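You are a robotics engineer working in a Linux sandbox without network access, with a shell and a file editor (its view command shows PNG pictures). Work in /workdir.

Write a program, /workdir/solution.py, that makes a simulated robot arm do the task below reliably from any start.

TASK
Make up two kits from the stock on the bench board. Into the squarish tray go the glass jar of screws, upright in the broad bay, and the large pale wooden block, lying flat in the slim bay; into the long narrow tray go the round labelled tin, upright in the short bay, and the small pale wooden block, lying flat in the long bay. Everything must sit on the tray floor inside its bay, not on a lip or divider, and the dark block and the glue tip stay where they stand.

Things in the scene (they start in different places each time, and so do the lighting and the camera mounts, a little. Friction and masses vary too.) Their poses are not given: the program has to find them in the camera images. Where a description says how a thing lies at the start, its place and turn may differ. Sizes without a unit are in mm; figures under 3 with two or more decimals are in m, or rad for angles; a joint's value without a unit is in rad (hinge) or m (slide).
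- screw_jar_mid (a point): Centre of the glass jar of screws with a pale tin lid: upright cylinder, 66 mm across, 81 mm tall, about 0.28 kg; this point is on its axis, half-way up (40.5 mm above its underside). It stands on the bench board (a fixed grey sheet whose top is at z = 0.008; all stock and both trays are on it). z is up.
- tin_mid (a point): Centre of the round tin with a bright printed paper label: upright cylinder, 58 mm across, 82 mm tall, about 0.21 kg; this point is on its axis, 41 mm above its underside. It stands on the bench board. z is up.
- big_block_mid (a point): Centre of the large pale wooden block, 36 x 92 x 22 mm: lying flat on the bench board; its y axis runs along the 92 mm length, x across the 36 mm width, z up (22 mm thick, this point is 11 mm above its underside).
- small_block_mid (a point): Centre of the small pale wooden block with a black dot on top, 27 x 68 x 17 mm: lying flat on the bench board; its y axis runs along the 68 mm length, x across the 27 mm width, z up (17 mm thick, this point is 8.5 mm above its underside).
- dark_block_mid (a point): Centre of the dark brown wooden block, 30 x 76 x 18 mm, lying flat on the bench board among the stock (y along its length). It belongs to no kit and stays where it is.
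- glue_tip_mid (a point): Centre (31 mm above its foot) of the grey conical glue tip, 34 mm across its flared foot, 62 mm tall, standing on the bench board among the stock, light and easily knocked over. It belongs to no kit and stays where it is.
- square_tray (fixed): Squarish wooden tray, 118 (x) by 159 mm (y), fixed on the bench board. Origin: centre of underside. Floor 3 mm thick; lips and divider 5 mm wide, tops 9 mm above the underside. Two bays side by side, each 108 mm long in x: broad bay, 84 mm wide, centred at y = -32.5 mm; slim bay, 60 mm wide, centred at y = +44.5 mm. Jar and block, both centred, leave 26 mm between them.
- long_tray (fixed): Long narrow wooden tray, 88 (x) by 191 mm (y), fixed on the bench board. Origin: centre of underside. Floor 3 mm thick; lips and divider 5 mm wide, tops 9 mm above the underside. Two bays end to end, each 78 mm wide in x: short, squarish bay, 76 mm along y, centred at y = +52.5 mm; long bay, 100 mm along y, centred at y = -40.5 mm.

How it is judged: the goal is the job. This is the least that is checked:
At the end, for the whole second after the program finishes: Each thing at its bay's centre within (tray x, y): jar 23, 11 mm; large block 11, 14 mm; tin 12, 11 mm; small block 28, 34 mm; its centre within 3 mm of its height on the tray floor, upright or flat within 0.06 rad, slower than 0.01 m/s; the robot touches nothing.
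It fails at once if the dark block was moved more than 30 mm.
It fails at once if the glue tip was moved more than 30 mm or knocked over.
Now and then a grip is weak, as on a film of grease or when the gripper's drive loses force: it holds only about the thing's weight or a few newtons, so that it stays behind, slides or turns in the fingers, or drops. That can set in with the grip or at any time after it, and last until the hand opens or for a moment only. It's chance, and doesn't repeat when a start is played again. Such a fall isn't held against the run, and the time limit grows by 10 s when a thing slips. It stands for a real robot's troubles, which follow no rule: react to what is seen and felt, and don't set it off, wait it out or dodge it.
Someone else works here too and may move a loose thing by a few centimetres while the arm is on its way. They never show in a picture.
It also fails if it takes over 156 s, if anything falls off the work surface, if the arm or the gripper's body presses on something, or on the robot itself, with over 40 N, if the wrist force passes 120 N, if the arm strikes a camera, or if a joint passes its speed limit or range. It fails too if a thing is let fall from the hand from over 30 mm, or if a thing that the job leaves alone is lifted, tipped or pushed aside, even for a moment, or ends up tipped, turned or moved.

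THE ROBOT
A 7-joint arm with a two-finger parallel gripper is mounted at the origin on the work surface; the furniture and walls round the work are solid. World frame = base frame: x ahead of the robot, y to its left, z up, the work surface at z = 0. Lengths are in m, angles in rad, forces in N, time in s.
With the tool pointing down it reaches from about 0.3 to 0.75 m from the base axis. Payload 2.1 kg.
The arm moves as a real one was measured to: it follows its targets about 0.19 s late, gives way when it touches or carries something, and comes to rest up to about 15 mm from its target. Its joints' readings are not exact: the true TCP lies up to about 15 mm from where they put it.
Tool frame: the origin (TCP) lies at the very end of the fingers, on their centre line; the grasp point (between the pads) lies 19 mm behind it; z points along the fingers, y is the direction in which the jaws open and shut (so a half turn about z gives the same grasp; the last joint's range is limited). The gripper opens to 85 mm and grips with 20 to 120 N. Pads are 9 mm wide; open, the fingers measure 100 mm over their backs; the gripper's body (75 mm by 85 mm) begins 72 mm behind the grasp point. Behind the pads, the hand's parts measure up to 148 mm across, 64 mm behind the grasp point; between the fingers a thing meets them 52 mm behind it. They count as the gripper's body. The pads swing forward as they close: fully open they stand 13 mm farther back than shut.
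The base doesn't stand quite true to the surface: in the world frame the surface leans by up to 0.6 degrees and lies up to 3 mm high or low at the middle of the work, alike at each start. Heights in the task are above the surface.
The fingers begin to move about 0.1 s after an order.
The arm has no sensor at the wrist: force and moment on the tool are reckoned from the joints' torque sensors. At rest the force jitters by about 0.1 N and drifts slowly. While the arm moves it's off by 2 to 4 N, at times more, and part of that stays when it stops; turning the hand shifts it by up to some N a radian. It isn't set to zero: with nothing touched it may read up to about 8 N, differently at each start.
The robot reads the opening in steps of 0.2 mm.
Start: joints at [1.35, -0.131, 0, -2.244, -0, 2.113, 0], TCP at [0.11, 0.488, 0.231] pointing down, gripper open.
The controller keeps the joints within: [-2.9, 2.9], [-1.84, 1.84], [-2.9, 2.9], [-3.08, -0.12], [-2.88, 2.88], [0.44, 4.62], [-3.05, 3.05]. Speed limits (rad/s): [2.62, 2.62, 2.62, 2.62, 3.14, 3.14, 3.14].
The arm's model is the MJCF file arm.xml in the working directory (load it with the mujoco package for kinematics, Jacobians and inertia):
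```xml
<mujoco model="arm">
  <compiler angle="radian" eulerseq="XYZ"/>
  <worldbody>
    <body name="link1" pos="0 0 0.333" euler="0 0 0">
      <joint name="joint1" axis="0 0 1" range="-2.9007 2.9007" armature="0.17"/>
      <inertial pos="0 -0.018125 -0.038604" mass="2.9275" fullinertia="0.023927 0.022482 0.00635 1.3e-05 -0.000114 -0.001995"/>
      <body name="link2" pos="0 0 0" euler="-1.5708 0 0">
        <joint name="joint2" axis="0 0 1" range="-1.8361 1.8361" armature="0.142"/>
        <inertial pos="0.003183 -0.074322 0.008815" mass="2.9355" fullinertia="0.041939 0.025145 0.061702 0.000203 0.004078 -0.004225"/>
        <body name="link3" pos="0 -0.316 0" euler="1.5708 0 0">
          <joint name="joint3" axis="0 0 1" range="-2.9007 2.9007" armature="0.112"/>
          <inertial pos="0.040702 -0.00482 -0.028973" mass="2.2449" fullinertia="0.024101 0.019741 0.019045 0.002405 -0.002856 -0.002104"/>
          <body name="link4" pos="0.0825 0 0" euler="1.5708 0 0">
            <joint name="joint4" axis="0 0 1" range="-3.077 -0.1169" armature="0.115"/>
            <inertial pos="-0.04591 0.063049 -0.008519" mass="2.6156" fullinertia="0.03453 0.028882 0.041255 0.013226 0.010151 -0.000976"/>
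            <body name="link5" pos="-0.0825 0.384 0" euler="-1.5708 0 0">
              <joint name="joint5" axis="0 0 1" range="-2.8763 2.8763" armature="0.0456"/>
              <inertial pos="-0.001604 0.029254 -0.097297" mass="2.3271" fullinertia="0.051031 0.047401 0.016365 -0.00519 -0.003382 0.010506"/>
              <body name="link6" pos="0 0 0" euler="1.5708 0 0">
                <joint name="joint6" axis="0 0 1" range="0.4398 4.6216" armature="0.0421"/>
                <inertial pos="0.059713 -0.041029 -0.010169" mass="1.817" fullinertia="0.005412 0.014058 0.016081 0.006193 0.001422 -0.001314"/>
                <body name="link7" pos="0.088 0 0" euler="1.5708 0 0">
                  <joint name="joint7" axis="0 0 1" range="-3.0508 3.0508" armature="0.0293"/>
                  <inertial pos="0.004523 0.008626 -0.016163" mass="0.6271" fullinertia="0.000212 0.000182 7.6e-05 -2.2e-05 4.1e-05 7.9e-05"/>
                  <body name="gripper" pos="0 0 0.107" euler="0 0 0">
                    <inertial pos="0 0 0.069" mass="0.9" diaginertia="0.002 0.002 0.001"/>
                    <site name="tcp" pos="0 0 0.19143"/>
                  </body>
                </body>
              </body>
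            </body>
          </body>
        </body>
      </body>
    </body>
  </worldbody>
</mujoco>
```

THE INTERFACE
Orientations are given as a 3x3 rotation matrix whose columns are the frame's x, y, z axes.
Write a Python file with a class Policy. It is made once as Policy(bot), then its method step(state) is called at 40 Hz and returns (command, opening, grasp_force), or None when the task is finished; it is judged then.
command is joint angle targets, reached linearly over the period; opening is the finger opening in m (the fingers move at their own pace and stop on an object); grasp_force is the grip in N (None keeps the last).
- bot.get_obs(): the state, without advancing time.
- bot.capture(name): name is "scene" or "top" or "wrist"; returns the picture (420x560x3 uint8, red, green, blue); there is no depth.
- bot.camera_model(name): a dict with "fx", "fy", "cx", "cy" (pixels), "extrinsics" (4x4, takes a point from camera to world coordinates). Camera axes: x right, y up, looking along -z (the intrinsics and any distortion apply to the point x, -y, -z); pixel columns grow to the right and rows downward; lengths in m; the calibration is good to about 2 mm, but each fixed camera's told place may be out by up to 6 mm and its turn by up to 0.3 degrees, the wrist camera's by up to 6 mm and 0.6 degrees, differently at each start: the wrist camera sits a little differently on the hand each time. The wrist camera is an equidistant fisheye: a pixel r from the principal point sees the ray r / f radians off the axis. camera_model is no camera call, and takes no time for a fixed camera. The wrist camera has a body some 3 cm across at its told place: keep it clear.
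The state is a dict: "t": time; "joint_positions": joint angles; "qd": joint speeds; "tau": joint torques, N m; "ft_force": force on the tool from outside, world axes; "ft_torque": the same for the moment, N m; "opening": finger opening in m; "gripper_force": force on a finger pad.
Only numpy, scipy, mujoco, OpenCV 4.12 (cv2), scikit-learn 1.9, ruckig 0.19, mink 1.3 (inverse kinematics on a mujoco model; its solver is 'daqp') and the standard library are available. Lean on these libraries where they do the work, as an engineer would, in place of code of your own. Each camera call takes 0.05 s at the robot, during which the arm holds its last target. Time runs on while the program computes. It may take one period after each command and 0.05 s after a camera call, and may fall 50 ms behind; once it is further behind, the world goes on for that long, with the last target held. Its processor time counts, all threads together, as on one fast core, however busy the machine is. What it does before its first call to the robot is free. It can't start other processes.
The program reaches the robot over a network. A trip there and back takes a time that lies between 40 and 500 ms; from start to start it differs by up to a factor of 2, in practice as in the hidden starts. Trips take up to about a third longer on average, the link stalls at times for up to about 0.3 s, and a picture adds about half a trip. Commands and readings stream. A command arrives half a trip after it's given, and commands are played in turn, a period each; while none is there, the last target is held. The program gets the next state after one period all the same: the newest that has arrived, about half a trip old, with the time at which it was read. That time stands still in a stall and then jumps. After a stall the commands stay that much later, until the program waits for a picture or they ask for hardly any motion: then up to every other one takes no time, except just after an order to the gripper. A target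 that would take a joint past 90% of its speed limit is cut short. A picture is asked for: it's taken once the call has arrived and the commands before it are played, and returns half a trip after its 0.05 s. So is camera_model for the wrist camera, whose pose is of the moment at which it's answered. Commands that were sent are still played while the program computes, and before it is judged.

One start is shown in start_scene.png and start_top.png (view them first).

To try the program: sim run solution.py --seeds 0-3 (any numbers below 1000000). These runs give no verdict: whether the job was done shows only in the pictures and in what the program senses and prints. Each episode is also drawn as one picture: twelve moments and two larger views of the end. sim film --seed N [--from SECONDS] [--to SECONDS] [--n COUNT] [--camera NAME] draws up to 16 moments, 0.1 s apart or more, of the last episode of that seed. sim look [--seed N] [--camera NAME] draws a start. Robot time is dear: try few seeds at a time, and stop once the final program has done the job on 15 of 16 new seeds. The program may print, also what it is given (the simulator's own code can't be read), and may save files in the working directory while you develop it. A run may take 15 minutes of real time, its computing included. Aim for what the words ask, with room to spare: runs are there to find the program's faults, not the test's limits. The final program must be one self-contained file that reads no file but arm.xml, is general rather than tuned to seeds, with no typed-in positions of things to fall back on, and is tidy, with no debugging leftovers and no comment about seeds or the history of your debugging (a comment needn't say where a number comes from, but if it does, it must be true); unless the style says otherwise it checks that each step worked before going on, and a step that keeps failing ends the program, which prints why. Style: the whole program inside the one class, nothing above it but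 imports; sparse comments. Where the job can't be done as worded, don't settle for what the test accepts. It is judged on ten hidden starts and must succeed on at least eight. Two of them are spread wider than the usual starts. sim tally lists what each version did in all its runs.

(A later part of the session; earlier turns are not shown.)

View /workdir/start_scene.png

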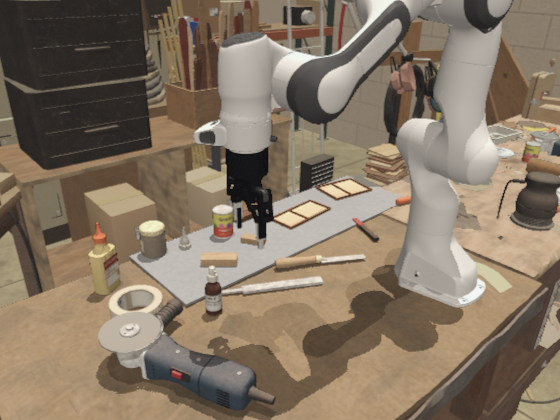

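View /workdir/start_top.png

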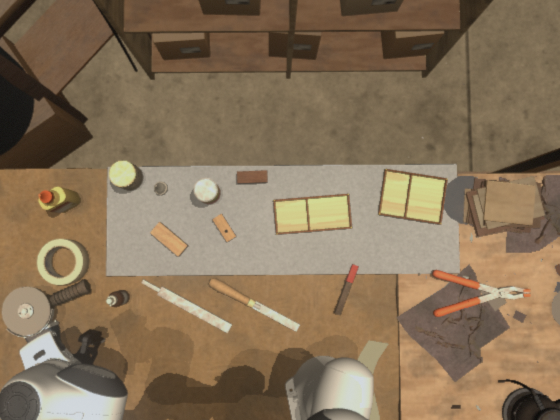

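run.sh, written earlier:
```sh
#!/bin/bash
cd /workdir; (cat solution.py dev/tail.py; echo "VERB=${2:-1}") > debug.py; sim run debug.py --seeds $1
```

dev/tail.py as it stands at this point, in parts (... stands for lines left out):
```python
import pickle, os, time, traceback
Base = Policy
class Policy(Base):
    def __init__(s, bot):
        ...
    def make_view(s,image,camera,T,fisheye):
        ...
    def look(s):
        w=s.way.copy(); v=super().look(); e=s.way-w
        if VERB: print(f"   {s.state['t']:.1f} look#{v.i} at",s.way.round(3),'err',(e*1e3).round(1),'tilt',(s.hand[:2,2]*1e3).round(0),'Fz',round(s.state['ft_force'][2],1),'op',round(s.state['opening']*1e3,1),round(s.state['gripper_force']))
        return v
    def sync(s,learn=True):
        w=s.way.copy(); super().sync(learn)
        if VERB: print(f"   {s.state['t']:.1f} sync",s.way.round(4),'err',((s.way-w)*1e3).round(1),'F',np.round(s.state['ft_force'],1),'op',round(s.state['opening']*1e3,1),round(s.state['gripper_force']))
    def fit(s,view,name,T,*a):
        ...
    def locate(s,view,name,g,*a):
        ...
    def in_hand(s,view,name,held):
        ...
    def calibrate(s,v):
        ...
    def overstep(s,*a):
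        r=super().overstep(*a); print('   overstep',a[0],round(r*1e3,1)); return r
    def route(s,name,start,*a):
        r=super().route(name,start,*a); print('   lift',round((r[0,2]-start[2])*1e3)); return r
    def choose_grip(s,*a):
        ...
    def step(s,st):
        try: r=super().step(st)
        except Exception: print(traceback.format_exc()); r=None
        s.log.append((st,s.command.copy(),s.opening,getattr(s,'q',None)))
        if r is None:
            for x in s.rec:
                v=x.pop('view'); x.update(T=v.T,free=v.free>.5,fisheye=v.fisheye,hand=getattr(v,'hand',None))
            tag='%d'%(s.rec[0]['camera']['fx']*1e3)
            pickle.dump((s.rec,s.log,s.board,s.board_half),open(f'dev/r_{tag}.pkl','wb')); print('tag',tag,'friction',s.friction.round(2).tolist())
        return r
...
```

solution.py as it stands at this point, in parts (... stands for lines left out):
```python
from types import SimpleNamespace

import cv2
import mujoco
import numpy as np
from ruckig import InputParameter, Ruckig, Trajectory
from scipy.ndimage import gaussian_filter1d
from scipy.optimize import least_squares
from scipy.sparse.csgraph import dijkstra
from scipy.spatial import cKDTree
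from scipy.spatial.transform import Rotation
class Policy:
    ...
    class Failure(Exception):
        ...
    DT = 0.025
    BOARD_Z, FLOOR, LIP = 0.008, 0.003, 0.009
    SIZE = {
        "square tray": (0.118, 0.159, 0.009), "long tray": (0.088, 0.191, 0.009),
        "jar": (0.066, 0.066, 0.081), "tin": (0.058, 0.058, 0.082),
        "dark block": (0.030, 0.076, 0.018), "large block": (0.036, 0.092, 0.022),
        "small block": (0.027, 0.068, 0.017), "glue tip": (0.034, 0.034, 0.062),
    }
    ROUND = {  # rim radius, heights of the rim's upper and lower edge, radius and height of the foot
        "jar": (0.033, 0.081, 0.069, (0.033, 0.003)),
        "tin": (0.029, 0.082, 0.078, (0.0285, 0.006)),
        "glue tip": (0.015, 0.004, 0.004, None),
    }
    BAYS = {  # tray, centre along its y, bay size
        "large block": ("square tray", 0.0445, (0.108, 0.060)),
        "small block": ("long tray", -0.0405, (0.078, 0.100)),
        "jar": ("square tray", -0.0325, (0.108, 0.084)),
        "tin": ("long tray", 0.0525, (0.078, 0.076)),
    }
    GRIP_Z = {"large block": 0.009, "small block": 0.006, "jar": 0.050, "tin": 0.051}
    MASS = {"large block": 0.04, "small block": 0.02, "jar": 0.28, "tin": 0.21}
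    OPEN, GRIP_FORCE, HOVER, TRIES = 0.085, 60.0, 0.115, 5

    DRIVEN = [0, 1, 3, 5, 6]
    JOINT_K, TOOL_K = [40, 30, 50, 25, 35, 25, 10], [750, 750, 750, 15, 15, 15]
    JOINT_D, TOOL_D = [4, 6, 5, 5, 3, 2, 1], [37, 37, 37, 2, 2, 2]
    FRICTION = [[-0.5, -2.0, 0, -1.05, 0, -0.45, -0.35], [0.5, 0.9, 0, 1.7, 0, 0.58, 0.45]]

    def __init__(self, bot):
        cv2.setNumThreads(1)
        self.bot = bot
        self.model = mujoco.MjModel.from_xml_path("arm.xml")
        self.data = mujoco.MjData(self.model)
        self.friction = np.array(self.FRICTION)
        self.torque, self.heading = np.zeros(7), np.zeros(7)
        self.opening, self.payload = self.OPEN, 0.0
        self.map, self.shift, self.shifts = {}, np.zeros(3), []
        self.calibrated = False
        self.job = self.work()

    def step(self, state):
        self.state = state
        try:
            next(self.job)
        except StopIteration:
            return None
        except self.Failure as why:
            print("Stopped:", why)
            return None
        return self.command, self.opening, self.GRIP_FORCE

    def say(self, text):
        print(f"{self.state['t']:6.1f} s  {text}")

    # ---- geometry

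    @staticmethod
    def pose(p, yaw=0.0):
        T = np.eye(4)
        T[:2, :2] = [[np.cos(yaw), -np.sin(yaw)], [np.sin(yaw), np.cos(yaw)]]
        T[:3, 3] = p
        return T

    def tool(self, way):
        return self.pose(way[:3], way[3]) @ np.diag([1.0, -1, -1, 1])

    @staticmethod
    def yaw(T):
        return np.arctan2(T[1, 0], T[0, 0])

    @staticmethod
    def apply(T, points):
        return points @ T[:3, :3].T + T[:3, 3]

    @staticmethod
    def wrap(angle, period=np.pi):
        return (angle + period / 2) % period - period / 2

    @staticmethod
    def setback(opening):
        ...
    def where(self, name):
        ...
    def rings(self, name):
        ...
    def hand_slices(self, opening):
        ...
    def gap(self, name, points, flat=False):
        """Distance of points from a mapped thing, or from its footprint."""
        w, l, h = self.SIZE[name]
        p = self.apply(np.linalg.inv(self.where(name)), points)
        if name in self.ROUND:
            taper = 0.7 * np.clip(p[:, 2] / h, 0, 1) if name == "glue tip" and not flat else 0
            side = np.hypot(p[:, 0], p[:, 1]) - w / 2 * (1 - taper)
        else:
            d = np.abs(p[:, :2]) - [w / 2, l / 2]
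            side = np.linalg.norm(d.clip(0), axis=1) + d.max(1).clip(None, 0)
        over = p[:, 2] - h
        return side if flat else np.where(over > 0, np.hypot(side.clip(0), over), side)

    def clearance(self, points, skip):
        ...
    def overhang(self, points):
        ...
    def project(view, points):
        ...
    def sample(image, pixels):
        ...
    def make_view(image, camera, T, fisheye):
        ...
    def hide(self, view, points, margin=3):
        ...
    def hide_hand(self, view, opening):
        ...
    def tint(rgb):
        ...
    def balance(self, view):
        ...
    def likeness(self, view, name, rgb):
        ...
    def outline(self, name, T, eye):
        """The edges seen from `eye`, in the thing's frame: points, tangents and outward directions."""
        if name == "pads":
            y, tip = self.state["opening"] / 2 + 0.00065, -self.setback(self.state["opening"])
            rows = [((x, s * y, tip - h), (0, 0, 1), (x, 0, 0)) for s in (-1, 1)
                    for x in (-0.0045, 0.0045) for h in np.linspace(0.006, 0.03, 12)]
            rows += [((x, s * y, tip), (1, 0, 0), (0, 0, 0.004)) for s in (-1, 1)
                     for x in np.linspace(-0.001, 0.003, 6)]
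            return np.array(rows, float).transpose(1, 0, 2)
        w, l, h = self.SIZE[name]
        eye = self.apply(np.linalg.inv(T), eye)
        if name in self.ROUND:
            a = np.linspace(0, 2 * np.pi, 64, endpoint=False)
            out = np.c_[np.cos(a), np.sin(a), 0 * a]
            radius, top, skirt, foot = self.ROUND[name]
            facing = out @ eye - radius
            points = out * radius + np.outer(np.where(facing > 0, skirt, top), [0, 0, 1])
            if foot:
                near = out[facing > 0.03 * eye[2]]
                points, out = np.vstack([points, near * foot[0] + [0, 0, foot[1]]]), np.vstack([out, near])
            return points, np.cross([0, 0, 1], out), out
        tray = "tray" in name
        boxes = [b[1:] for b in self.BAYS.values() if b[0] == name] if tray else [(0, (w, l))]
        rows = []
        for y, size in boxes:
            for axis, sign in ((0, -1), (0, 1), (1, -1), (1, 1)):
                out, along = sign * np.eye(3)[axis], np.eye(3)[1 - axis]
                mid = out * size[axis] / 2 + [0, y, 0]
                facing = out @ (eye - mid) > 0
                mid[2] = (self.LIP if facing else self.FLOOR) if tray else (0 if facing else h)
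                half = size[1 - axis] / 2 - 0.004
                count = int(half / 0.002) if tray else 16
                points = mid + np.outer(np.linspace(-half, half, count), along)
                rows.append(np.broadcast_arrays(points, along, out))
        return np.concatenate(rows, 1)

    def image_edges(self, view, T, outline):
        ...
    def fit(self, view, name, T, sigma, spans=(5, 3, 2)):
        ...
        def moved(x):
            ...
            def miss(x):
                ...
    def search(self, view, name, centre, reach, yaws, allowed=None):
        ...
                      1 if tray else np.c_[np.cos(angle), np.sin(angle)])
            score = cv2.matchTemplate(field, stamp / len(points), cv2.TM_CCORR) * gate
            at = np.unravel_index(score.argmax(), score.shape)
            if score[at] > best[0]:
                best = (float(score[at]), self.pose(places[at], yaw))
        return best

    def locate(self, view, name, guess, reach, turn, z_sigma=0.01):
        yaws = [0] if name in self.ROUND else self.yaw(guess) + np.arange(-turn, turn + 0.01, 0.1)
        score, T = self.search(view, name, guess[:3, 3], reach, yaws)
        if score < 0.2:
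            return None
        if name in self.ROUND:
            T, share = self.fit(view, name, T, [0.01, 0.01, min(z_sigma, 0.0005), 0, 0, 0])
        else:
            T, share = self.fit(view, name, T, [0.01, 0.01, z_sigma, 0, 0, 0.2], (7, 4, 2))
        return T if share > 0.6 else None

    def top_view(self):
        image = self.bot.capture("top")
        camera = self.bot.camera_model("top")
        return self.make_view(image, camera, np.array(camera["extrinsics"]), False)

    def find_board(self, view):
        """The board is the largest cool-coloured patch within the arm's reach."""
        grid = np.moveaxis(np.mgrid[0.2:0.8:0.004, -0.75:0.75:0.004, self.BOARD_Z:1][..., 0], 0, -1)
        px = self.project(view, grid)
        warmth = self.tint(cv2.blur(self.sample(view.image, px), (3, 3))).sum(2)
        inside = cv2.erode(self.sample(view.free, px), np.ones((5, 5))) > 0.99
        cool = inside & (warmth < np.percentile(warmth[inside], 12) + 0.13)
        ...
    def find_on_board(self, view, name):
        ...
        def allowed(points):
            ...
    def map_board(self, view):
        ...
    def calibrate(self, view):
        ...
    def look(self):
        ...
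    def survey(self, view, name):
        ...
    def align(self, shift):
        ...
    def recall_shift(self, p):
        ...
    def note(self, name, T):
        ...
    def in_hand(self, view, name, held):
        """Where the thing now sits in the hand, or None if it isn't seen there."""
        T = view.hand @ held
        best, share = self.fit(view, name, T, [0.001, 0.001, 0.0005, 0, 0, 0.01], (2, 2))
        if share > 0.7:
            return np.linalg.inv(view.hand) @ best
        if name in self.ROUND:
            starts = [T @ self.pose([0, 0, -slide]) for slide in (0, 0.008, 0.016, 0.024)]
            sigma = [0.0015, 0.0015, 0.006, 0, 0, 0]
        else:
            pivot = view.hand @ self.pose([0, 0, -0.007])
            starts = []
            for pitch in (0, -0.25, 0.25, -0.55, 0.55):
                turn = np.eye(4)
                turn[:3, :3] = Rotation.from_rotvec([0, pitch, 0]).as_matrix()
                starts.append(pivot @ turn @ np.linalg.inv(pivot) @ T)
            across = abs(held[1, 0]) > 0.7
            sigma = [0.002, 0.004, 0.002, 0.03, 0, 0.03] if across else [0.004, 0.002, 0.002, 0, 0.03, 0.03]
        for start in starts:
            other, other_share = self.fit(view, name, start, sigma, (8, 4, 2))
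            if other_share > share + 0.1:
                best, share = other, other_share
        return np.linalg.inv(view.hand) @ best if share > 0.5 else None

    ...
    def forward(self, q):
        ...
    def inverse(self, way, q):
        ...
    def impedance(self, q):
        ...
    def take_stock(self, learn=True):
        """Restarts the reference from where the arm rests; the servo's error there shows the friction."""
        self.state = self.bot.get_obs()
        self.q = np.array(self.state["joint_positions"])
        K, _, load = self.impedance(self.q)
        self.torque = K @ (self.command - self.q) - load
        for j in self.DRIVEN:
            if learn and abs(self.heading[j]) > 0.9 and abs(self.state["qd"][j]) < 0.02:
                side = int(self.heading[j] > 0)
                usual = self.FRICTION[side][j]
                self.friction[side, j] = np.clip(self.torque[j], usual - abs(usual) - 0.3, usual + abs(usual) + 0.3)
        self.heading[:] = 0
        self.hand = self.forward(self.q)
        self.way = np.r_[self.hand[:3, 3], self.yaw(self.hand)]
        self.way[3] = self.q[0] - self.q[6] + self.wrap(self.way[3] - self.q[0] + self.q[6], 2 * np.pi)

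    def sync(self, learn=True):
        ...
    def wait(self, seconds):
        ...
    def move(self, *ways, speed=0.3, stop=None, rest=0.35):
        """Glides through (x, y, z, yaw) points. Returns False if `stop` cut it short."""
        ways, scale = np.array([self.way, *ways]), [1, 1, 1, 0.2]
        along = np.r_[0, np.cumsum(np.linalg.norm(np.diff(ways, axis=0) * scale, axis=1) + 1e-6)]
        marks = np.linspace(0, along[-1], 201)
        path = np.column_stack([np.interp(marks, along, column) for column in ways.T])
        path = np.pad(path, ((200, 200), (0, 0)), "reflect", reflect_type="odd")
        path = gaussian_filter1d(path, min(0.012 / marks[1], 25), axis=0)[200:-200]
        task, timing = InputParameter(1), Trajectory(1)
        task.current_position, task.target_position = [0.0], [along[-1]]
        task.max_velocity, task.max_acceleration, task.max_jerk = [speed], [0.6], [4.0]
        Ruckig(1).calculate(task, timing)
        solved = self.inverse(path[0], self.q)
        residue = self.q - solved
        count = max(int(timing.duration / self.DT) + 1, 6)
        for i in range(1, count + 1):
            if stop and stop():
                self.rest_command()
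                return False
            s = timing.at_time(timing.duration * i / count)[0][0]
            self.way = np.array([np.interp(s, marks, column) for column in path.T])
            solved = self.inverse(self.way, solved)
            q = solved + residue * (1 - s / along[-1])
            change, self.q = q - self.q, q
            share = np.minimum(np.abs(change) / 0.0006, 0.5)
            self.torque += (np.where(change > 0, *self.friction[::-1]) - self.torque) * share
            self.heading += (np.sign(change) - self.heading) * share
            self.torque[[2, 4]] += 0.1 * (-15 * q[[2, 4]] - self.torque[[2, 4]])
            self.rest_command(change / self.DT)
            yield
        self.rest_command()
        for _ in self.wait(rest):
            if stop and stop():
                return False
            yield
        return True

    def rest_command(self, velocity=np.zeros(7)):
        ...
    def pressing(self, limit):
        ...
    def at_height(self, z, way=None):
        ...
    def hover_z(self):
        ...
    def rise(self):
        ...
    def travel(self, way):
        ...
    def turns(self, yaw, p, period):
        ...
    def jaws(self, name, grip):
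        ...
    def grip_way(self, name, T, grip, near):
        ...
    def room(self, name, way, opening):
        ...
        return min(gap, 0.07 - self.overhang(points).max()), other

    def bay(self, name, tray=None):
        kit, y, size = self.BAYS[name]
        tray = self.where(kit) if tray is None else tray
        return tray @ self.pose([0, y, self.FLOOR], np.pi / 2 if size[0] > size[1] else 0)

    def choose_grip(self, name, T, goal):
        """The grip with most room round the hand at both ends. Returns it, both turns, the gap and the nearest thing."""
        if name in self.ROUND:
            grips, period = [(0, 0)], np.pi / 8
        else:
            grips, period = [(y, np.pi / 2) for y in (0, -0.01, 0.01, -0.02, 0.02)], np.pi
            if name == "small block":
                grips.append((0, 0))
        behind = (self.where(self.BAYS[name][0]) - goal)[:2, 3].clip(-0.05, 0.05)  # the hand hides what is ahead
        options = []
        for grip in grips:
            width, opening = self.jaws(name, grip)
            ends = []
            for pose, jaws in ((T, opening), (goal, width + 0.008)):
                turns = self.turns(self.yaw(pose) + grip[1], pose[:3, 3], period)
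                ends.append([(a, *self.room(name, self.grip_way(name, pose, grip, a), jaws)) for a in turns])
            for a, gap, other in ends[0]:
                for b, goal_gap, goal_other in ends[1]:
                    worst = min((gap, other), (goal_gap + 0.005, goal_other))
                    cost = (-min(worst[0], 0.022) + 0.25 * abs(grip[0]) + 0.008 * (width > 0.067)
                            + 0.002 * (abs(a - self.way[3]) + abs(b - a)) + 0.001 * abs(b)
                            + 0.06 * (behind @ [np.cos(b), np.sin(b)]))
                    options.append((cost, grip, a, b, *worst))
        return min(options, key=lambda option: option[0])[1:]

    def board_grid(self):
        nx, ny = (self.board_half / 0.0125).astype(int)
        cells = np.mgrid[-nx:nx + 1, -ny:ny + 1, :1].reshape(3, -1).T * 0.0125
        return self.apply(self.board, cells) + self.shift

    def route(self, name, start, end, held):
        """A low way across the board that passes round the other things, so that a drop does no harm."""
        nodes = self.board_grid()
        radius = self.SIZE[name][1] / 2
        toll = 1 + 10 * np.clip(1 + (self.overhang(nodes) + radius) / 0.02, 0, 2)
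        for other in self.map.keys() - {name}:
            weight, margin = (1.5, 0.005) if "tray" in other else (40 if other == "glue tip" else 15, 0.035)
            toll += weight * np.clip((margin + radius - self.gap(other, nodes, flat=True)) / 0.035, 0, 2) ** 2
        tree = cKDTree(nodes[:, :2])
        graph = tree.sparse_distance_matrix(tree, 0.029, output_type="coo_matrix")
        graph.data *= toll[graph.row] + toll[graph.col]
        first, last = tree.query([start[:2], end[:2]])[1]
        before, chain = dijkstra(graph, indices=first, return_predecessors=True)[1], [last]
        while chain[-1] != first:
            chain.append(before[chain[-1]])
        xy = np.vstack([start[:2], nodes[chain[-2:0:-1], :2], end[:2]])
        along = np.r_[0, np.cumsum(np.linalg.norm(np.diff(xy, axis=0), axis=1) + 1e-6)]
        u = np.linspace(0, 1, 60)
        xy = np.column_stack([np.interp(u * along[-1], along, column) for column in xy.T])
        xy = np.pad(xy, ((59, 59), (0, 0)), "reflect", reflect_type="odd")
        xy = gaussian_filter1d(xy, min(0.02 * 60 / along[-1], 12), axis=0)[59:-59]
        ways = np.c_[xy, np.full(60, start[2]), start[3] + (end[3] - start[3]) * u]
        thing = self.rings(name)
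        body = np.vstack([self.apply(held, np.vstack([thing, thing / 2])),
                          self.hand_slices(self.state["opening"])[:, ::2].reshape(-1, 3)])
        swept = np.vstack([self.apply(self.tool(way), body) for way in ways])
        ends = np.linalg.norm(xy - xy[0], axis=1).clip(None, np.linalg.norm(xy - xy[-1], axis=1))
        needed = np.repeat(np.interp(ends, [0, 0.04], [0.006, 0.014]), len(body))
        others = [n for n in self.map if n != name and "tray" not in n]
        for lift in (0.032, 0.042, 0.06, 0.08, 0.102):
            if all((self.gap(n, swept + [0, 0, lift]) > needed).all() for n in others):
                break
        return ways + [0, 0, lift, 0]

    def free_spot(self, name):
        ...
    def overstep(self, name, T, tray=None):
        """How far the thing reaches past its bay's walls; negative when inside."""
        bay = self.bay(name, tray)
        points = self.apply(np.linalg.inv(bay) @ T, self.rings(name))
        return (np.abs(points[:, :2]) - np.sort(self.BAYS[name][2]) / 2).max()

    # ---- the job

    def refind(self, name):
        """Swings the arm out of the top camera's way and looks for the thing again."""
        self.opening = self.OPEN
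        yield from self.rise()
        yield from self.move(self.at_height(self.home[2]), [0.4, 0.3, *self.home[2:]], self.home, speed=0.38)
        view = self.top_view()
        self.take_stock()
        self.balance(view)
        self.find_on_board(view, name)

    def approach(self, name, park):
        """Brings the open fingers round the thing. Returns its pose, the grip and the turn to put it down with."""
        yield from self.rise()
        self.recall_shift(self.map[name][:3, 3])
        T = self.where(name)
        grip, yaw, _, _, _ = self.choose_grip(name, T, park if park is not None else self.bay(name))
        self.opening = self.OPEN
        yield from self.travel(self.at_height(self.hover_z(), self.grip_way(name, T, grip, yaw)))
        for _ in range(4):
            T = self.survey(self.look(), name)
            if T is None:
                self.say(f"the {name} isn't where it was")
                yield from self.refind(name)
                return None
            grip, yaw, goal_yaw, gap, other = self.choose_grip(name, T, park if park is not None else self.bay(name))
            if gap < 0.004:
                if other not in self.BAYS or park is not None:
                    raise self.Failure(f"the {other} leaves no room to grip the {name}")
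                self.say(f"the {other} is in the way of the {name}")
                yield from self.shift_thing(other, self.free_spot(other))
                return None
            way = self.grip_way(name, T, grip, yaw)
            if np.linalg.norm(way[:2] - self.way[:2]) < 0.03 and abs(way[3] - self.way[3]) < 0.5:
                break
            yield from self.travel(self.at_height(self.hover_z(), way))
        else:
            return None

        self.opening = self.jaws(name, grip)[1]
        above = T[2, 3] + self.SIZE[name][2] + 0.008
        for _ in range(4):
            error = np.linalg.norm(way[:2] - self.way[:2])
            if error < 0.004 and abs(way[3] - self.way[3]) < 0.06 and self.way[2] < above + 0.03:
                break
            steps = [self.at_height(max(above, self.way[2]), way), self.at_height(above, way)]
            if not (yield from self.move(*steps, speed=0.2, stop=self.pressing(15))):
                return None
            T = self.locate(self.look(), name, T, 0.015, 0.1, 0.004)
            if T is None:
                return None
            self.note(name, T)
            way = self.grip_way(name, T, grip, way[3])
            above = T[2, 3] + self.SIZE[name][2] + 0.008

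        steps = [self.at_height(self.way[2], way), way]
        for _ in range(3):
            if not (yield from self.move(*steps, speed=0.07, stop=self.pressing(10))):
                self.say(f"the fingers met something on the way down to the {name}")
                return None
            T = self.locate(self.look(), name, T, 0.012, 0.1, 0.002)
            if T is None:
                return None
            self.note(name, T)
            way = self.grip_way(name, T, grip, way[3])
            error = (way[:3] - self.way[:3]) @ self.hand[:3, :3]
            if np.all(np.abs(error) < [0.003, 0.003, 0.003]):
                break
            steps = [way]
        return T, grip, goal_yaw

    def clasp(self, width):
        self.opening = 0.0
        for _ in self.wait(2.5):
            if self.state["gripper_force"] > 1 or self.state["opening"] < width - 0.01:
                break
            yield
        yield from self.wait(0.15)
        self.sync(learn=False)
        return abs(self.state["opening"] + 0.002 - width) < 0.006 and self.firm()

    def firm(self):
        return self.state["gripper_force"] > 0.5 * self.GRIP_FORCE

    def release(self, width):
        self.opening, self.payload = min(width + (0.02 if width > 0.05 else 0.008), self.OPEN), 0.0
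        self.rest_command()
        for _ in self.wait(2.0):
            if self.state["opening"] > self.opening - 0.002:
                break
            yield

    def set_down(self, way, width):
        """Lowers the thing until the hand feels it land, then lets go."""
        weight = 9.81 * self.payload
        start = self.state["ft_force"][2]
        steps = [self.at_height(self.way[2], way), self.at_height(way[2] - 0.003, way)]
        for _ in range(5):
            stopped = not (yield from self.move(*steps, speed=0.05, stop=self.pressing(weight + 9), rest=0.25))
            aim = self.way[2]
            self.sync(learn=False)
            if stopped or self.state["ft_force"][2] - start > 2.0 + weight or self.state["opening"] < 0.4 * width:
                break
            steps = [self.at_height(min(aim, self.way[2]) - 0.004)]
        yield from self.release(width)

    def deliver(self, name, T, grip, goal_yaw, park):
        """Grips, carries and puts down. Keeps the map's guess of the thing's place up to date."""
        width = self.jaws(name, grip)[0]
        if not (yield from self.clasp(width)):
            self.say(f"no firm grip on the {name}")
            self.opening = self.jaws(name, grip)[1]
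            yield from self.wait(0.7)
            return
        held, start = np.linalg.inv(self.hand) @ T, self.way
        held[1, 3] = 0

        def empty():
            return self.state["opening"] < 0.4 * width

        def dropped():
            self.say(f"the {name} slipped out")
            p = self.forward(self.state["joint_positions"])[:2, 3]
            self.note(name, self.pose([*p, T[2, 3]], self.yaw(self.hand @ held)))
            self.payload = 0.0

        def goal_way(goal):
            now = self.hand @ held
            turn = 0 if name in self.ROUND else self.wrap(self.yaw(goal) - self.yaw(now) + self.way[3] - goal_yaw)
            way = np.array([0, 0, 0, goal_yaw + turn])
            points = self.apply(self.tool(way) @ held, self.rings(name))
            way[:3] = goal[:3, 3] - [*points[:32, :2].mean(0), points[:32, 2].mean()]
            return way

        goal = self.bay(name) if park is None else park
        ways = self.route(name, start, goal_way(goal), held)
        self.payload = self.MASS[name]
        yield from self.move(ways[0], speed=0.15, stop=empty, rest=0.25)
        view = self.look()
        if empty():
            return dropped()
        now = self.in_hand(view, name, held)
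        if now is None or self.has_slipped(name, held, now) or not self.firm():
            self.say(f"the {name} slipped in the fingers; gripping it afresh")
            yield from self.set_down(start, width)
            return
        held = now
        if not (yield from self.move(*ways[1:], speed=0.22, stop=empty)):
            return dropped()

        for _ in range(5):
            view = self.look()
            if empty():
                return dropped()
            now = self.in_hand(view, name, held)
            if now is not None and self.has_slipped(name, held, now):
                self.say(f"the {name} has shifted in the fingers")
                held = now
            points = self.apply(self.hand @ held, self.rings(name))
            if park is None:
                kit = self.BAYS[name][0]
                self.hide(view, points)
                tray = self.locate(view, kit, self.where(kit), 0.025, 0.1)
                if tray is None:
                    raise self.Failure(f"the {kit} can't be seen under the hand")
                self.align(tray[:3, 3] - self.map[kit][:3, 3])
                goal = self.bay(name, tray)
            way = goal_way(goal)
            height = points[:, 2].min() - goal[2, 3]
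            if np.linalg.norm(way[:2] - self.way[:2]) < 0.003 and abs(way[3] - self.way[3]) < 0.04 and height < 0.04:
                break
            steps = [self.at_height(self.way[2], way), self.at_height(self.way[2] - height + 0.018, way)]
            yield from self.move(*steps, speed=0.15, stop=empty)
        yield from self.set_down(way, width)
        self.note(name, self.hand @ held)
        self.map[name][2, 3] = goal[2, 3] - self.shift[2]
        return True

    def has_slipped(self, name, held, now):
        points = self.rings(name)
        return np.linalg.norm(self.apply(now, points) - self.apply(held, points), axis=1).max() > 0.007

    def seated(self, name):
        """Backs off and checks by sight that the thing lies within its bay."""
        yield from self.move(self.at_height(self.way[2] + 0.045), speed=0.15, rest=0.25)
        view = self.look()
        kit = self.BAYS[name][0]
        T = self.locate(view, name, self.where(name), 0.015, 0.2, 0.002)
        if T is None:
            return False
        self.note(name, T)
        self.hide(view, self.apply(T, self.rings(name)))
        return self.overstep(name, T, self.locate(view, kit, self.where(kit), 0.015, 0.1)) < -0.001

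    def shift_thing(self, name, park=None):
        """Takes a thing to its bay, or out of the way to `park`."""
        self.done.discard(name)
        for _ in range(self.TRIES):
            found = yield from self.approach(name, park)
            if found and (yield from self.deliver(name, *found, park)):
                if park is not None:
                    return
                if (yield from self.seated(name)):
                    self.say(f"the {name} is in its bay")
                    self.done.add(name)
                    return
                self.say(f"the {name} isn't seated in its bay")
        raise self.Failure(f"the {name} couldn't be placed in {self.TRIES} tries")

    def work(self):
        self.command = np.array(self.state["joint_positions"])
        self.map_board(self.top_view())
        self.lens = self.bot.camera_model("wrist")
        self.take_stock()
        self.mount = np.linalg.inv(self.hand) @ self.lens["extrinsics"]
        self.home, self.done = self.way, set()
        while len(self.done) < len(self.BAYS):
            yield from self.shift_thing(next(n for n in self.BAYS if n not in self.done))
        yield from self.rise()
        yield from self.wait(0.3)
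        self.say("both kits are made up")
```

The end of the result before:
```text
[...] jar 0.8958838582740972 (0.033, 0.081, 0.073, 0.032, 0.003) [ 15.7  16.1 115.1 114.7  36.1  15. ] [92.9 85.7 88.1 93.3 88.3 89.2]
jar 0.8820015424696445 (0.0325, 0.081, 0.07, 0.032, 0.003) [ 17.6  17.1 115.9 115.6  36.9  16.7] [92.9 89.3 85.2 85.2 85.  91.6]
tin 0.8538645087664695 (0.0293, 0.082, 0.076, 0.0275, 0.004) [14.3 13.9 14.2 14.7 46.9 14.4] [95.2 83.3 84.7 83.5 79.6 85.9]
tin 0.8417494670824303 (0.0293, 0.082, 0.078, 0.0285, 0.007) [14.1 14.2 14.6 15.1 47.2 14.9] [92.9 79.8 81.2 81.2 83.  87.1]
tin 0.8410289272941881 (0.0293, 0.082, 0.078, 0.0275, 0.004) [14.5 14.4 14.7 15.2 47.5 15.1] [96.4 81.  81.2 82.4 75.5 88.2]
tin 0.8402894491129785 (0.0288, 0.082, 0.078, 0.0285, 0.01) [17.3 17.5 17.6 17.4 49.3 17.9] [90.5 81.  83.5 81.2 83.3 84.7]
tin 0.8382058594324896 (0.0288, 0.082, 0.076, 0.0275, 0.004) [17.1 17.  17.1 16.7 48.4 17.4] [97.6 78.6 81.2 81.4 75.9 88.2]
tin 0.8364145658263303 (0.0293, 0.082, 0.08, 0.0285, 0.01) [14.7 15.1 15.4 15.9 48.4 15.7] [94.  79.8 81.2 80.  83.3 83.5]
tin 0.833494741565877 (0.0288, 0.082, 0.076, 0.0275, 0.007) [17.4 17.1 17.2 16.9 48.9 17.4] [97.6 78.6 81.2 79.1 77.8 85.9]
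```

```bash
cd /workdir; python - <<'E'
s=open('solution.py').read()
def rep(a,b):
    global s
    assert s.count(a)==1,(s.count(a),a); s=s.replace(a,b)
def span(a,b,new):
    global s
    i=s.index(a); j=s.index(b,i) if b else len(s); s=s[:i]+new+s[j:]
rep("(0.033, 0.081, 0.069, (0.033, 0.003))","(0.0325, 0.081, 0.072, (0.032, 0.003))")
rep("(0.029, 0.082, 0.078, (0.0285, 0.006))","(0.029, 0.082, 0.077, (0.028, 0.006))")
rep('"jar": 0.050, "tin": 0.051','"jar": 0.055, "tin": 0.055')
rep("OPEN, GRIP_FORCE, HOVER, TRIES = 0.085, 60.0, 0.115, 5","OPEN, GRIP_FORCE, HOVER = 0.085, 60.0, 0.115\n    TRIES, DEADLINE = 6, 150.0")
rep("    def tool(self","""    @staticmethod
    def tilted(T, turn, pivot):
        \"\"\"T turned by a rotation vector about a point, both given in its parent frame.\"\"\"
        D = np.eye(4)
        D[:3, :3] = Rotation.from_rotvec(turn).as_matrix()
        D[:3, 3] = pivot - D[:3, :3] @ pivot
        return D @ T

    def tool(self""")
span("    def locate(","    def top_view(",'''    def locate(self, view, name, guess, reach, turn, z_sigma=0.01):
        round_ = name in self.ROUND
        yaws = [0] if round_ else self.yaw(guess) + np.arange(-turn, turn + 0.01, 0.1)
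        score, start = self.search(view, name, guess[:3, 3], reach, yaws)
        if score < 0.2:
            return None
        sigma = [0.01, 0.01, min(z_sigma, 0.003) if round_ else z_sigma, 0, 0, 0 if round_ else 0.2]
        T, share = self.fit(view, name, start, sigma, (7, 4, 2))
        if share < 0.7 and "tray" not in name:  # it may be leaning on a lip
            top = self.apply(start, np.array([0, 0, self.SIZE[name][2]]))
            sigma[2:5] = 0.004, 0.05, 0.05
            for lean in ([0.12, 0, 0], [-0.12, 0, 0], [0, 0.12, 0], [0, -0.12, 0]):
                other, other_share = self.fit(view, name, self.tilted(start, lean, top), sigma, (7, 4, 2))
                if other_share > max(share + 0.15, 0.7) and 0.96 < other[2, 2] < 0.997:
                    T, share = other, other_share
        return T if share > (0.5 if round_ else 0.58) else None

''')
span("        if name in self.ROUND:\n            starts = [T @","        for start in starts:",'''        if name in self.ROUND:
            slips = [(slide, pitch) for slide in (0, 0.007, 0.014, 0.021) for pitch in (0, -0.15, 0.15)]
            sigma = [0.002, 0.002, 0.004, 0.02, 0.02, 0]
        else:
            slips = [(slide, pitch) for slide in (0, 0.006) for pitch in (0, -0.25, 0.25, -0.55, 0.55)]
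            sigma = [0.003, 0.003, 0.002, 0.03, 0.03, 0.03]
        starts = [view.hand @ self.tilted(self.pose([0, 0, slide]) @ held, [0, pitch, 0], np.array([0, 0, -0.01]))
                  for slide, pitch in slips]
''')
rep('''                usual = self.FRICTION[side][j]
                self.friction[side, j] = np.clip(self.torque[j], usual - abs(usual) - 0.3, usual + abs(usual) + 0.3)
''','''                usual, change = self.FRICTION[side][j], self.torque[j] - self.friction[side, j]
                change *= 0.8 if change * self.heading[j] > 0 else 0.3  # coasting past the goal says less
                self.friction[side, j] = np.clip(self.friction[side, j] + change, usual - 1.2, usual + 1.2)
''')
rep("FRICTION = [[-0.5, -2.0, 0, -1.05, 0, -0.45, -0.35], [0.5, 0.9, 0, 1.7, 0, 0.58, 0.45]]","FRICTION = [[-0.6, -1.7, 0, -0.9, 0, -0.45, -0.35], [0.7, 0.7, 0, 1.2, 0, 0.58, 0.45]]")
span("    def jaws(","    def room(",'''    def grips(self, name):
        """Ways to hold a thing: offset along it, the hand's turn to it, width held, opening on the way in."""
        w, l, _ = self.SIZE[name]
        if name in self.ROUND:
            holds = [(0, 0, w)]
        else:
            holds = [(y, np.pi / 2, w) for y in (0, -0.01, 0.01, -0.02, 0.02)] + [(0, 0, l)] * (l < 0.075)
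        return [SimpleNamespace(offset=y, turn=turn, width=width, opening=min(width + play, self.OPEN),
                                cost=0.25 * abs(y) + 0.008 * (width > w) + 0.6 * (0.022 - play))
                for y, turn, width in holds for play in (0.022, 0.013)]

    def grip_way(self, name, T, grip, near):
        p = self.apply(T, np.array([0, grip.offset, self.GRIP_Z[name]]))
        p[2] -= self.setback(grip.width)
        return np.r_[p, near if name in self.ROUND else near + self.wrap(self.yaw(T) + grip.turn - near)]

''')
span("    def choose_grip(","    def board_grid(",'''    def plan_grip(self, name, T, park=None):
        """The grip with room round the hand at both ends, and a view of the tray."""
        goal = self.bay(name) if park is None else park
        tray_side = (self.where(self.BAYS[name][0]) - goal)[:2, 3].clip(-0.05, 0.05)
        period = np.pi / 8 if name in self.ROUND else np.pi
        plans = []
        for grip in self.grips(name):
            picks, puts = ([(a, *self.room(name, self.grip_way(name, pose, grip, a), opening))
                            for a in self.turns(self.yaw(pose) + grip.turn, pose[:3, 3], period)]
                           for pose, opening in ((T, grip.opening), (goal, self.let_go(grip.width))))
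            for (a, gap, other), (b, put_gap, put_other) in product(picks, puts):
                gap, other = min((gap, other), (put_gap, put_other))
                cost = (grip.cost - min(gap, 0.022) - 2 * min(gap, 0.006) + 0.001 * abs(b)
                        + 0.002 * (abs(a - self.way[3]) + abs(b - a))
                        + 0.06 * (tray_side @ [np.cos(b), np.sin(b)])
                        + 0.1 * abs(T[:2, 2] @ [np.cos(a), np.sin(a)]))
                plans.append(SimpleNamespace(cost=cost, grip=grip, yaw=a, put_yaw=b, gap=gap, nearest=other,
                                             goal=goal))
        return min(plans, key=lambda plan: plan.cost)

    def let_go(self, width):
        return min(width + (0.018 if width > 0.05 else 0.008), self.OPEN)

    def effort(self, name):
        """Things with room to be gripped and a low way out go first."""
        T = self.where(name)
        plan = self.plan_grip(name, T)
        start = self.grip_way(name, T, plan.grip, plan.yaw)
        end = self.grip_way(name, plan.goal, plan.grip, plan.put_yaw)
        ways = self.route(name, start, end, np.linalg.inv(self.tool(start)) @ T, plan.grip.width)
        return plan.gap < 0.008, round(ways[0, 2] - start[2], 3)

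''')
rep("from types import","from itertools import product\nfrom types import")
rep("def route(self, name, start, end, held):","def route(self, name, start, end, held, width):")
rep('self.hand_slices(self.state["opening"])[:, ::2]','self.hand_slices(width)[:, ::2]')
rep("(0.032, 0.042, 0.06, 0.08, 0.102)","(0.038, 0.055, 0.08, 0.102)")
span("    def refind(",None,'''    def refind(self, name):
        """Swings the arm out of the top camera's way and looks for the thing again."""
        yield from self.rise()
        yield from self.move(self.at_height(self.home[2]), self.home, speed=0.38)
        view = self.top_view()
        self.take_stock()
        self.shift = np.zeros(3)
        self.balance(view)
        self.find_on_board(view, name)

    def hover(self, way):
        yield from self.rise()
        self.opening = self.OPEN
        yield from self.travel(self.at_height(self.hover_z(), way))
        return self.look()

    def close_in(self, name, T, plan):
        """Brings the open fingers round the thing, looking at each stop. Returns its pose, or None."""
        self.opening = plan.grip.opening
        way = self.grip_way(name, T, plan.grip, plan.yaw)
        for _ in range(5):
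            above = T[2, 3] + self.SIZE[name][2] + 0.008
            error = np.linalg.norm(way[:2] - self.way[:2])
            if error < 0.0035 and abs(way[3] - self.way[3]) < 0.06 and self.way[2] < above + 0.012:
                break
            steps = self.at_height(max(above, self.way[2]), way), self.at_height(above, way)
            if not (yield from self.move(*steps, speed=0.2, stop=self.pressing(15))):
                return None
            T = self.locate(self.look(), name, T, 0.015, 0.1, 0.004)
            if T is None:
                return None
            self.note(name, T)
            way = self.grip_way(name, T, plan.grip, way[3])
        else:
            return None
        steps = [self.at_height(self.way[2], way), way]
        for _ in range(4):
            if not (yield from self.move(*steps, speed=0.07, stop=self.pressing(10))):
                return None
            T = self.locate(self.look(), name, T, 0.012, 0.1, 0.002)
            if T is None:
                return None
            self.note(name, T)
            steps = [self.grip_way(name, T, plan.grip, way[3])]
            error = np.abs((steps[0][:3] - self.way[:3]) @ self.hand[:3, :3]).max()
            if error < 0.003 or error > 0.012:
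                break
        return T if error < 0.005 else None

    def firm(self):
        return self.state["gripper_force"] > 0.5 * self.GRIP_FORCE

    def empty(self):
        return self.state["opening"] < 0.011

    def clasp(self, width):
        self.opening = 0.0
        for _ in self.wait(2.5):
            if self.state["gripper_force"] > 1 or self.empty():
                break
            yield
        yield from self.wait(0.15)
        self.sync(learn=False)
        return abs(self.state["opening"] + 0.002 - width) < 0.006 and self.firm()

    def release(self, opening):
        self.opening, self.payload = opening, 0.0
        self.steer()
        for _ in self.wait(2.5):
            if self.state["opening"] > opening - 0.002:
                break
            yield

    def set_down(self, way, width):
        """Lowers the thing until the hand feels it land, then lets go."""
        weight, unloaded = 9.81 * self.payload, self.state["ft_force"][2]
        steps = [self.at_height(self.way[2], way), self.at_height(way[2] - 0.006, way)]
        for _ in range(6):
            yield from self.move(*steps, speed=0.05, stop=self.pressing(weight + 10), rest=0.25)
            aim = self.way[2]
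            self.sync(learn=False)
            if self.state["ft_force"][2] - unloaded > 2.5 + 0.5 * weight or self.empty():
                break
            steps = [self.at_height(min(aim, self.way[2]) - 0.005)]
        yield from self.release(self.let_go(width))

    def gripped(self, name, T):
        """The thing's pose in the hand once the pads have centred it and set it square to themselves."""
        held = np.linalg.inv(self.hand) @ T
        pivot = self.apply(held, np.array([0, 0, self.GRIP_Z[name]]))
        held = self.tilted(held, [-held[1, 2], 0, 0], pivot)
        held[1, 3] = 0
        return held

    def has_slipped(self, name, held, now):
        points = self.rings(name)
        return np.linalg.norm(self.apply(now, points) - self.apply(held, points), axis=1).max() > 0.007

    def put_way(self, name, held, goal, near):
        """The hand's pose that brings the held thing's underside to the goal."""
        way = np.array([0, 0, 0, near])
        if name not in self.ROUND:
            way[3] += self.wrap(self.yaw(goal) - self.yaw(self.tool(way) @ held))
        way[:3] = (goal - self.tool(way) @ held)[:3, 3]
        return way

    def lost(self, name, held):
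        self.say(f"the {name} slipped out")
        fallen = self.forward(self.state["joint_positions"]) @ held
        for _, state in zip(self.trail, reversed(self.trail)):
            if state["opening"] > self.SIZE[name][0] - 0.008:
                fallen = self.forward(state["joint_positions"]) @ held
                break
        fallen[2, 3] = self.BOARD_Z + self.shift[2]
        self.note(name, fallen)
        self.payload = 0.0
        return False

    def deliver(self, name, T, plan, to_bay):
        """Grips, carries and puts down. Returns whether the thing got there."""
        width, goal = plan.grip.width, plan.goal
        if not (yield from self.clasp(width)):
            self.say(f"no firm grip on the {name}")
            yield from self.release(plan.grip.opening)
            return False
        held, start = self.gripped(name, T), self.way
        ways = self.route(name, start, self.put_way(name, held, goal, plan.put_yaw), held, width)
        self.payload = self.MASS[name]
        yield from self.move(ways[0], speed=0.15, stop=self.empty, rest=0.25)
        view = self.look()
        if self.empty():
            return self.lost(name, held)
        now = self.in_hand(view, name, held)
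        if now is None or self.has_slipped(name, held, now) or not self.firm():
            self.say(f"the {name} is slipping; putting it back for a fresh grip")
            yield from self.set_down(start, width)
            return False
        held = now
        yield from self.move(*ways[1:], speed=0.22, stop=self.empty)

        for looks in range(1, 6):
            view = self.look()
            if self.empty():
                return self.lost(name, held)
            now = self.in_hand(view, name, held)
            if now is not None and self.has_slipped(name, held, now):
                self.say(f"the {name} has shifted in the fingers")
                held = now
            points = self.apply(self.hand @ held, self.rings(name))
            self.hide(view, points)
            tray = self.sight_tray(view, name) if to_bay else None
            if tray is not None:
                goal = self.bay(name, tray)
            way = self.put_way(name, held, goal, plan.put_yaw)
            height = points[:, 2].min() - goal[2, 3]
            error = np.linalg.norm(way[:2] - self.way[:2]) + 0.03 * abs(way[3] - self.way[3])
            if error < 0.002 + 0.001 * looks and height < 0.045 and (tray is not None or not to_bay):
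                break
            steps = self.at_height(self.way[2], way), self.at_height(self.way[2] - height + 0.02, way)
            yield from self.move(*steps, speed=0.15, stop=self.empty)
        yield from self.set_down(way, width)
        placed = self.hand @ held
        placed[2, 3] = goal[2, 3]
        self.note(name, placed)
        return True

    def sight_tray(self, view, name):
        kit = self.BAYS[name][0]
        tray = self.locate(view, kit, self.where(kit), 0.025, 0.1)
        if tray is not None:
            self.align(tray[:3, 3] - self.map[kit][:3, 3])
        return tray

    def in_bay(self, view, name, T):
        if T is None or self.overstep(name, T) > 0.02:
            return False
        self.hide(view, self.apply(T, self.rings(name)))
        tray = self.sight_tray(view, name)
        self.note(name, T)
        return tray is not None and T[2, 2] > 0.997 and self.overstep(name, T, tray) < -0.001

    def take_to(self, name, park=None):
        """Takes a thing to its bay, or out of the way to `park`."""
        self.done.discard(name)
        for _ in range(self.TRIES):
            yield from self.rise()
            self.recall_shift(self.map[name][:3, 3])
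            plan = self.plan_grip(name, self.where(name), park)
            view = yield from self.hover(self.grip_way(name, self.where(name), plan.grip, plan.yaw))
            T = self.survey(view, name)
            if T is None:
                self.say(f"the {name} isn't where it was")
                yield from self.refind(name)
                continue
            if park is None and self.in_bay(view, name, T):
                break
            plan = self.plan_grip(name, T, park)
            if plan.gap < 0.003:
                if plan.nearest not in self.BAYS or park is not None:
                    raise self.Failure(f"the {plan.nearest} leaves no room to handle the {name}")
                self.say(f"the {plan.nearest} is in the way of the {name}")
                yield from self.take_to(plan.nearest, self.free_spot(plan.nearest))
                continue
            T = yield from self.close_in(name, T, plan)
            if T is None:
                self.say(f"the fingers didn't get round the {name}")
            elif (yield from self.deliver(name, T, plan, park is None)):
                if park is not None:
                    return
                yield from self.move(self.at_height(self.way[2] + 0.045), speed=0.15, rest=0.25)
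                view = self.look()
                if self.in_bay(view, name, self.locate(view, name, self.where(name), 0.015, 0.2, 0.002)):
                    break
                self.say(f"the {name} isn't seen to be seated in its bay")
        else:
            raise self.Failure(f"the {name} couldn't be placed in {self.TRIES} tries")
        self.say(f"the {name} is in its bay")
        self.done.add(name)

    def inspect(self):
        """Looks each kit over once more, from the block's side, and reopens what is out of place."""
        kits = [("large block", "jar"), ("small block", "tin")]
        for block, can in sorted(kits, key=lambda kit: np.linalg.norm(self.bay(kit[1])[:2, 3] - self.way[:2])):
            self.recall_shift(self.bay(can)[:3, 3])
            a, b = self.bay(block)[:3, 3], self.bay(can)[:3, 3]
            yaws = self.turns(np.arctan2(b[1] - a[1], b[0] - a[0]), b, 2 * np.pi)
            view = yield from self.hover(np.r_[(a + 2 * b) / 3, yaws[0] if len(yaws) else self.way[3]])
            self.sight_tray(view, can)
            for name in (can, block):
                if not self.in_bay(view, name, self.locate(view, name, self.where(name), 0.015, 0.2, 0.002)):
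                    self.say(f"the {name} needs another look")
                    self.done.discard(name)

    def fill(self):
        """The jar waits for the large block: the hand wouldn't fit beside it."""
        while len(self.done) < len(self.BAYS):
            ready = [n for n in self.BAYS if n not in self.done and (n != "jar" or "large block" in self.done)]
            yield from self.take_to(min(ready, key=self.effort))

    def work(self):
        self.command = np.array(self.state["joint_positions"])
        self.map_board(self.top_view())
        self.lens = self.bot.camera_model("wrist")
        self.take_stock()
        self.mount = np.linalg.inv(self.hand) @ self.lens["extrinsics"]
        self.home = self.way
        yield from self.fill()
        if self.state["t"] < self.DEADLINE - 15:
            yield from self.inspect()
            yield from self.fill()
        yield from self.rise()
        self.say("both kits are made up")
''')
s=s.replace("rest_command","steer")
rep("for _, state in zip(self.trail, reversed(self.trail)):","for state in reversed(self.trail):")
rep("        self.calibrated = False\n","        self.calibrated, self.done, self.trail = False, set(), deque(maxlen=200)\n")
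rep("from itertools","from collections import deque\nfrom itertools")
rep("        self.state = state\n        try:","        self.state = state\n        self.trail.append(state)\n        try:")
rep('''        for _ in range(self.TRIES):
            yield from self.rise()
''','''        for _ in range(self.TRIES):
            yield from self.rise()
            if self.state["t"] > self.DEADLINE - 5:
                raise self.Failure(f"no time is left to place the {name}")
''')
open('solution.py','w').write(s)
s=open('dev/tail.py').read()
span("    def route(","    def step(",'''    def deliver(s,name,T,p,*a):
        print('   grip',name,p.grip.offset,p.grip.width,round(p.grip.opening,3),'yaw',round(p.yaw,2),round(p.put_yaw,2),'gap',round(p.gap*1e3),p.nearest); s.dl=1
        return (yield from super().deliver(name,T,p,*a))
    def route(s,name,start,*a):
        r=super().route(name,start,*a)
        if getattr(s,'dl',0): print('   lift',round((r[0,2]-start[2])*1e3)); s.dl=0
        return r
''')
rep("r=super().overstep(*a); print('   overstep',a[0],round(r*1e3,1)); return r","r=super().overstep(*a)\n        if len(a)>2: print('   overstep',a[0],round(r*1e3,1))\n        return r")
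rep("        if r is None:\n            for x","""        w=s.opening==0 and st['opening']>.011 and st['gripper_force']<30 and getattr(s,'payload',0)>0
        if w!=getattr(s,'w',False): print('   weak',w,round(st['t'],2),round(st['gripper_force'],1),st['opening']); s.w=w
        if r is None:
            open(f"dev/log_{int(s.rec[0]['camera']['fx']*1e3)}.txt",'w').write('\\n'.join(LINES))
            for x""")
s=s.replace("if VERB: print(","vprint(")
s+='''
import builtins
LINES=[]
def vprint(*a):
    LINES.append(' '.join(map(str,a)))
    if VERB: builtins.print(*a)
def print(*a):
    LINES.append(' '.join(map(str,a))); builtins.print(*a)
'''
open('dev/tail.py','w').write(s)
E
time dev/run.sh 1-4 0
```

```text
seed 1: ran (74.88 s, 1.31 s of it while the program computed)
  peaks (forces smoothed over 0.04 s; joint_speed as a share of its limit): {'wrist_N': 10.0, 'joint_speed': 0.64}
  printed:
       cal True [ -68.     4.9 -171.3] [ -71.1    1.3 -171.5]
       grip large block 0 0.036 0.058 yaw -0.68 0.18 gap 34 dark block
       lift 38
       overstep large block -7.8
      14.7 s  the large block is in its bay
       grip small block 0 0.027 0.049 yaw 0.38 -1.61 gap 36 dark block
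       lift 38
       overstep small block -15.4
      31.7 s  the small block is in its bay
       grip jar 0 0.066 0.085 yaw -1.57 -1.39 gap 33 tin
       lift 38
       overstep jar -8.2
      49.8 s  the jar is in its bay
       grip tin 0 0.058 0.08 yaw -1.18 0.35 gap 45 glue tip
       lift 38
       overstep tin -7.2
      67.5 s  the tin is in its bay
       overstep tin -6.2
       overstep small block -14.5
       overstep jar -8.5
       overstep large block -2.5
      73.4 s  both kits are made up
    tag 566888 friction [[-1.02, -1.74, 0.0, -0.81, 0.0, -0.44, -0.35], [0.95, 0.34, 0.0, 1.91, 0.0, 0.83, 0.44]]
seed 2: ran (96.62 s, 1.85 s of it while the program computed)
  peaks (forces smoothed over 0.04 s; joint_speed as a share of its limit): {'wrist_N': 10.76, 'joint_speed': 0.57}; upsets: ['screw_jar was moved 19 mm at 3.3 s']
  printed:
       cal True [ -68.     4.9 -171.3] [ -73.     6.9 -172.9]
       grip large block 0 0.036 0.058 yaw 2.01 -0.17 gap 26 small block
       lift 38
       overstep large block -5.7
      17.4 s  the large block is in its bay
       grip small block 0 0.027 0.049 yaw -1.05 -1.75 gap 41 dark block
       lift 38
       overstep small block -14.9
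      33.9 s  the small block is in its bay
       grip jar 0 0.066 0.085 yaw -1.57 -1.34 gap 44 dark block
       lift 38
       overstep jar -7.8
      53.4 s  the jar is in its bay
       grip tin 0 0.058 0.08 yaw -1.18 0.21 gap 36 dark block
       lift 38
      65.6 s  the tin has shifted in the fingers
       overstep tin -8.7
      71.7 s  the tin is in its bay
      73.8 s  the tin needs another look
       overstep small block -14.3
       overstep jar -7.0
       overstep large block -5.3
       overstep tin 14.4
       grip tin 0 0.058 0.08 yaw -1.18 0.21 gap 48 small block
       lift 38
       overstep tin -8.1
      94.5 s  the tin is in its bay
      95.0 s  both kits are made up
    tag 566888 friction [[-0.91, -2.19, 0.0, -0.27, 0.0, -0.53, -0.35], [0.77, -0.19, 0.0, 1.35, 0.0, 0.81, 0.43]]
seed 3: ran (140.47 s, 2.47 s of it while the program computed)
  peaks (forces smoothed over 0.04 s; joint_speed as a share of its limit): {'wrist_N': 12.09, 'joint_speed': 0.65}; upsets: ['screw_jar was moved 25 mm at 2.7 s']
  printed:
       cal True [ -68.     4.9 -171.3] [ -68.4    5.9 -169.6]
       grip large block 0 0.036 0.058 yaw 1.41 0.03 gap 33 small block
       lift 38
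       overstep large block -7.2
      18.1 s  the large block is in its bay
       grip small block 0 0.027 0.049 yaw -0.8 -1.71 gap 32 jar
       lift 38
       overstep small block -14.4
      35.6 s  the small block is in its bay
       grip jar 0 0.066 0.085 yaw -1.57 -1.54 gap 35 glue tip
       lift 38
       overstep jar -8.2
      54.0 s  the jar is in its bay
       grip tin 0 0.058 0.08 yaw -1.18 0.26 gap 48 small block
       lift 38
       overstep tin -7.3
      73.4 s  the tin is in its bay
       overstep tin -6.8
       overstep small block -13.6
       overstep jar -8.6
      79.3 s  the large block needs another look
       overstep large block 4.8
      81.7 s  the jar is in the way of the large block
       grip jar 0 0.066 0.085 yaw 0.79 1.57 gap 28 large block
       lift 38
       overstep large block 7.5
       grip large block 0 0.036 0.058 yaw 0.04 0.03 gap 61 dark block
     104.2 s  no firm grip on the large block
       overstep large block 7.5
       grip large block 0 0.036 0.058 yaw 0.04 0.03 gap 61 dark block
     114.0 s  no firm grip on the large block
       overstep large block 8.2
       grip large block 0 0.036 0.058 yaw 0.04 0.03 gap 61 dark block
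     124.2 s  no firm grip on the large block
       grip large block 0 0.036 0.058 yaw 0.04 0.03 gap 61 dark block
     132.8 s  no firm grip on the large block
       overstep large block 7.6
     138.9 s  the fingers didn't get round the large block
    Stopped: the large block couldn't be placed in 6 tries
    tag 566888 friction [[-0.81, -1.93, 0.0, -0.89, 0.0, -0.7, -0.35], [1.21, 0.42, 0.0, 1.72, 0.0, 0.58, 0.45]]
seed 4: ran (150.84 s, 2.88 s of it while the program computed)
  peaks (forces smoothed over 0.04 s; joint_speed as a share of its limit): {'wrist_N': 10.55, 'joint_speed': 0.55}
  printed:
       cal False [ -68.     4.9 -171.3] [ -68.     4.9 -171.3]
       grip large block -0.01 0.036 0.058 yaw 0.15 -0.17 gap 24 jar
       lift 38
      18.9 s  the large block isn't seen to be seated in its bay
       cal True [ -68.     4.9 -171.3] [ -67.3    6.  -177.3]
      31.6 s  the fingers didn't get round the large block
       overstep large block -7.3
      33.8 s  the large block is in its bay
       grip small block 0 0.027 0.049 yaw -0.28 -1.71 gap 10 glue tip
       lift 38
       overstep small block -15.7
      51.4 s  the small block is in its bay
       grip jar 0 0.066 0.085 yaw -1.57 -1.35 gap 48 large block
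       lift 38
       overstep jar -7.8
      71.0 s  the jar is in its bay
       grip tin 0 0.058 0.08 yaw -0.79 0.26 gap 49 small block
       lift 38
       overstep tin -7.9
      89.4 s  the tin is in its bay
       overstep tin -6.4
       overstep small block -14.7
       overstep jar -7.7
      95.7 s  the large block needs another look
      98.3 s  the jar is in the way of the large block
       grip jar 0 0.066 0.085 yaw 1.18 1.57 gap 45 large block
       lift 38
       weak True 106.69 0.0 0.053676
     107.4 s  the jar slipped out
       weak False 106.88 0.5 0.007938
       grip jar 0 0.066 0.085 yaw 1.57 1.57 gap 40 large block
     114.0 s  no firm grip on the jar
       grip jar 0 0.066 0.085 yaw 1.57 1.57 gap 38 large block
       lift 38
       overstep large block 7.7
       grip large block 0 0.036 0.058 yaw -0.17 -0.17 gap 96 jar
     135.5 s  no firm grip on the large block
       overstep large block 8.1
       grip large block 0 0.036 0.058 yaw -0.15 -0.17 gap 94 jar
     147.6 s  no firm grip on the large block
    Stopped: no time is left to place the large block
    tag 566888 friction [[-1.17, -2.18, 0.0, -1.11, 0.0, -0.64, -0.35], [0.76, 0.71, 0.0, 1.67, 0.0, 0.65, 0.45]]
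seed 1 drawn, picture: /workdir/pics/film_7_1.png
seed 2 drawn, picture: /workdir/pics/film_7_2.png
seed 3 drawn, picture: /workdir/pics/film_7_3.png
seed 4 drawn, picture: /workdir/pics/film_7_4.png
4 run

real	6m32.296s
user	0m0.074s
sys	0m0.022s
```

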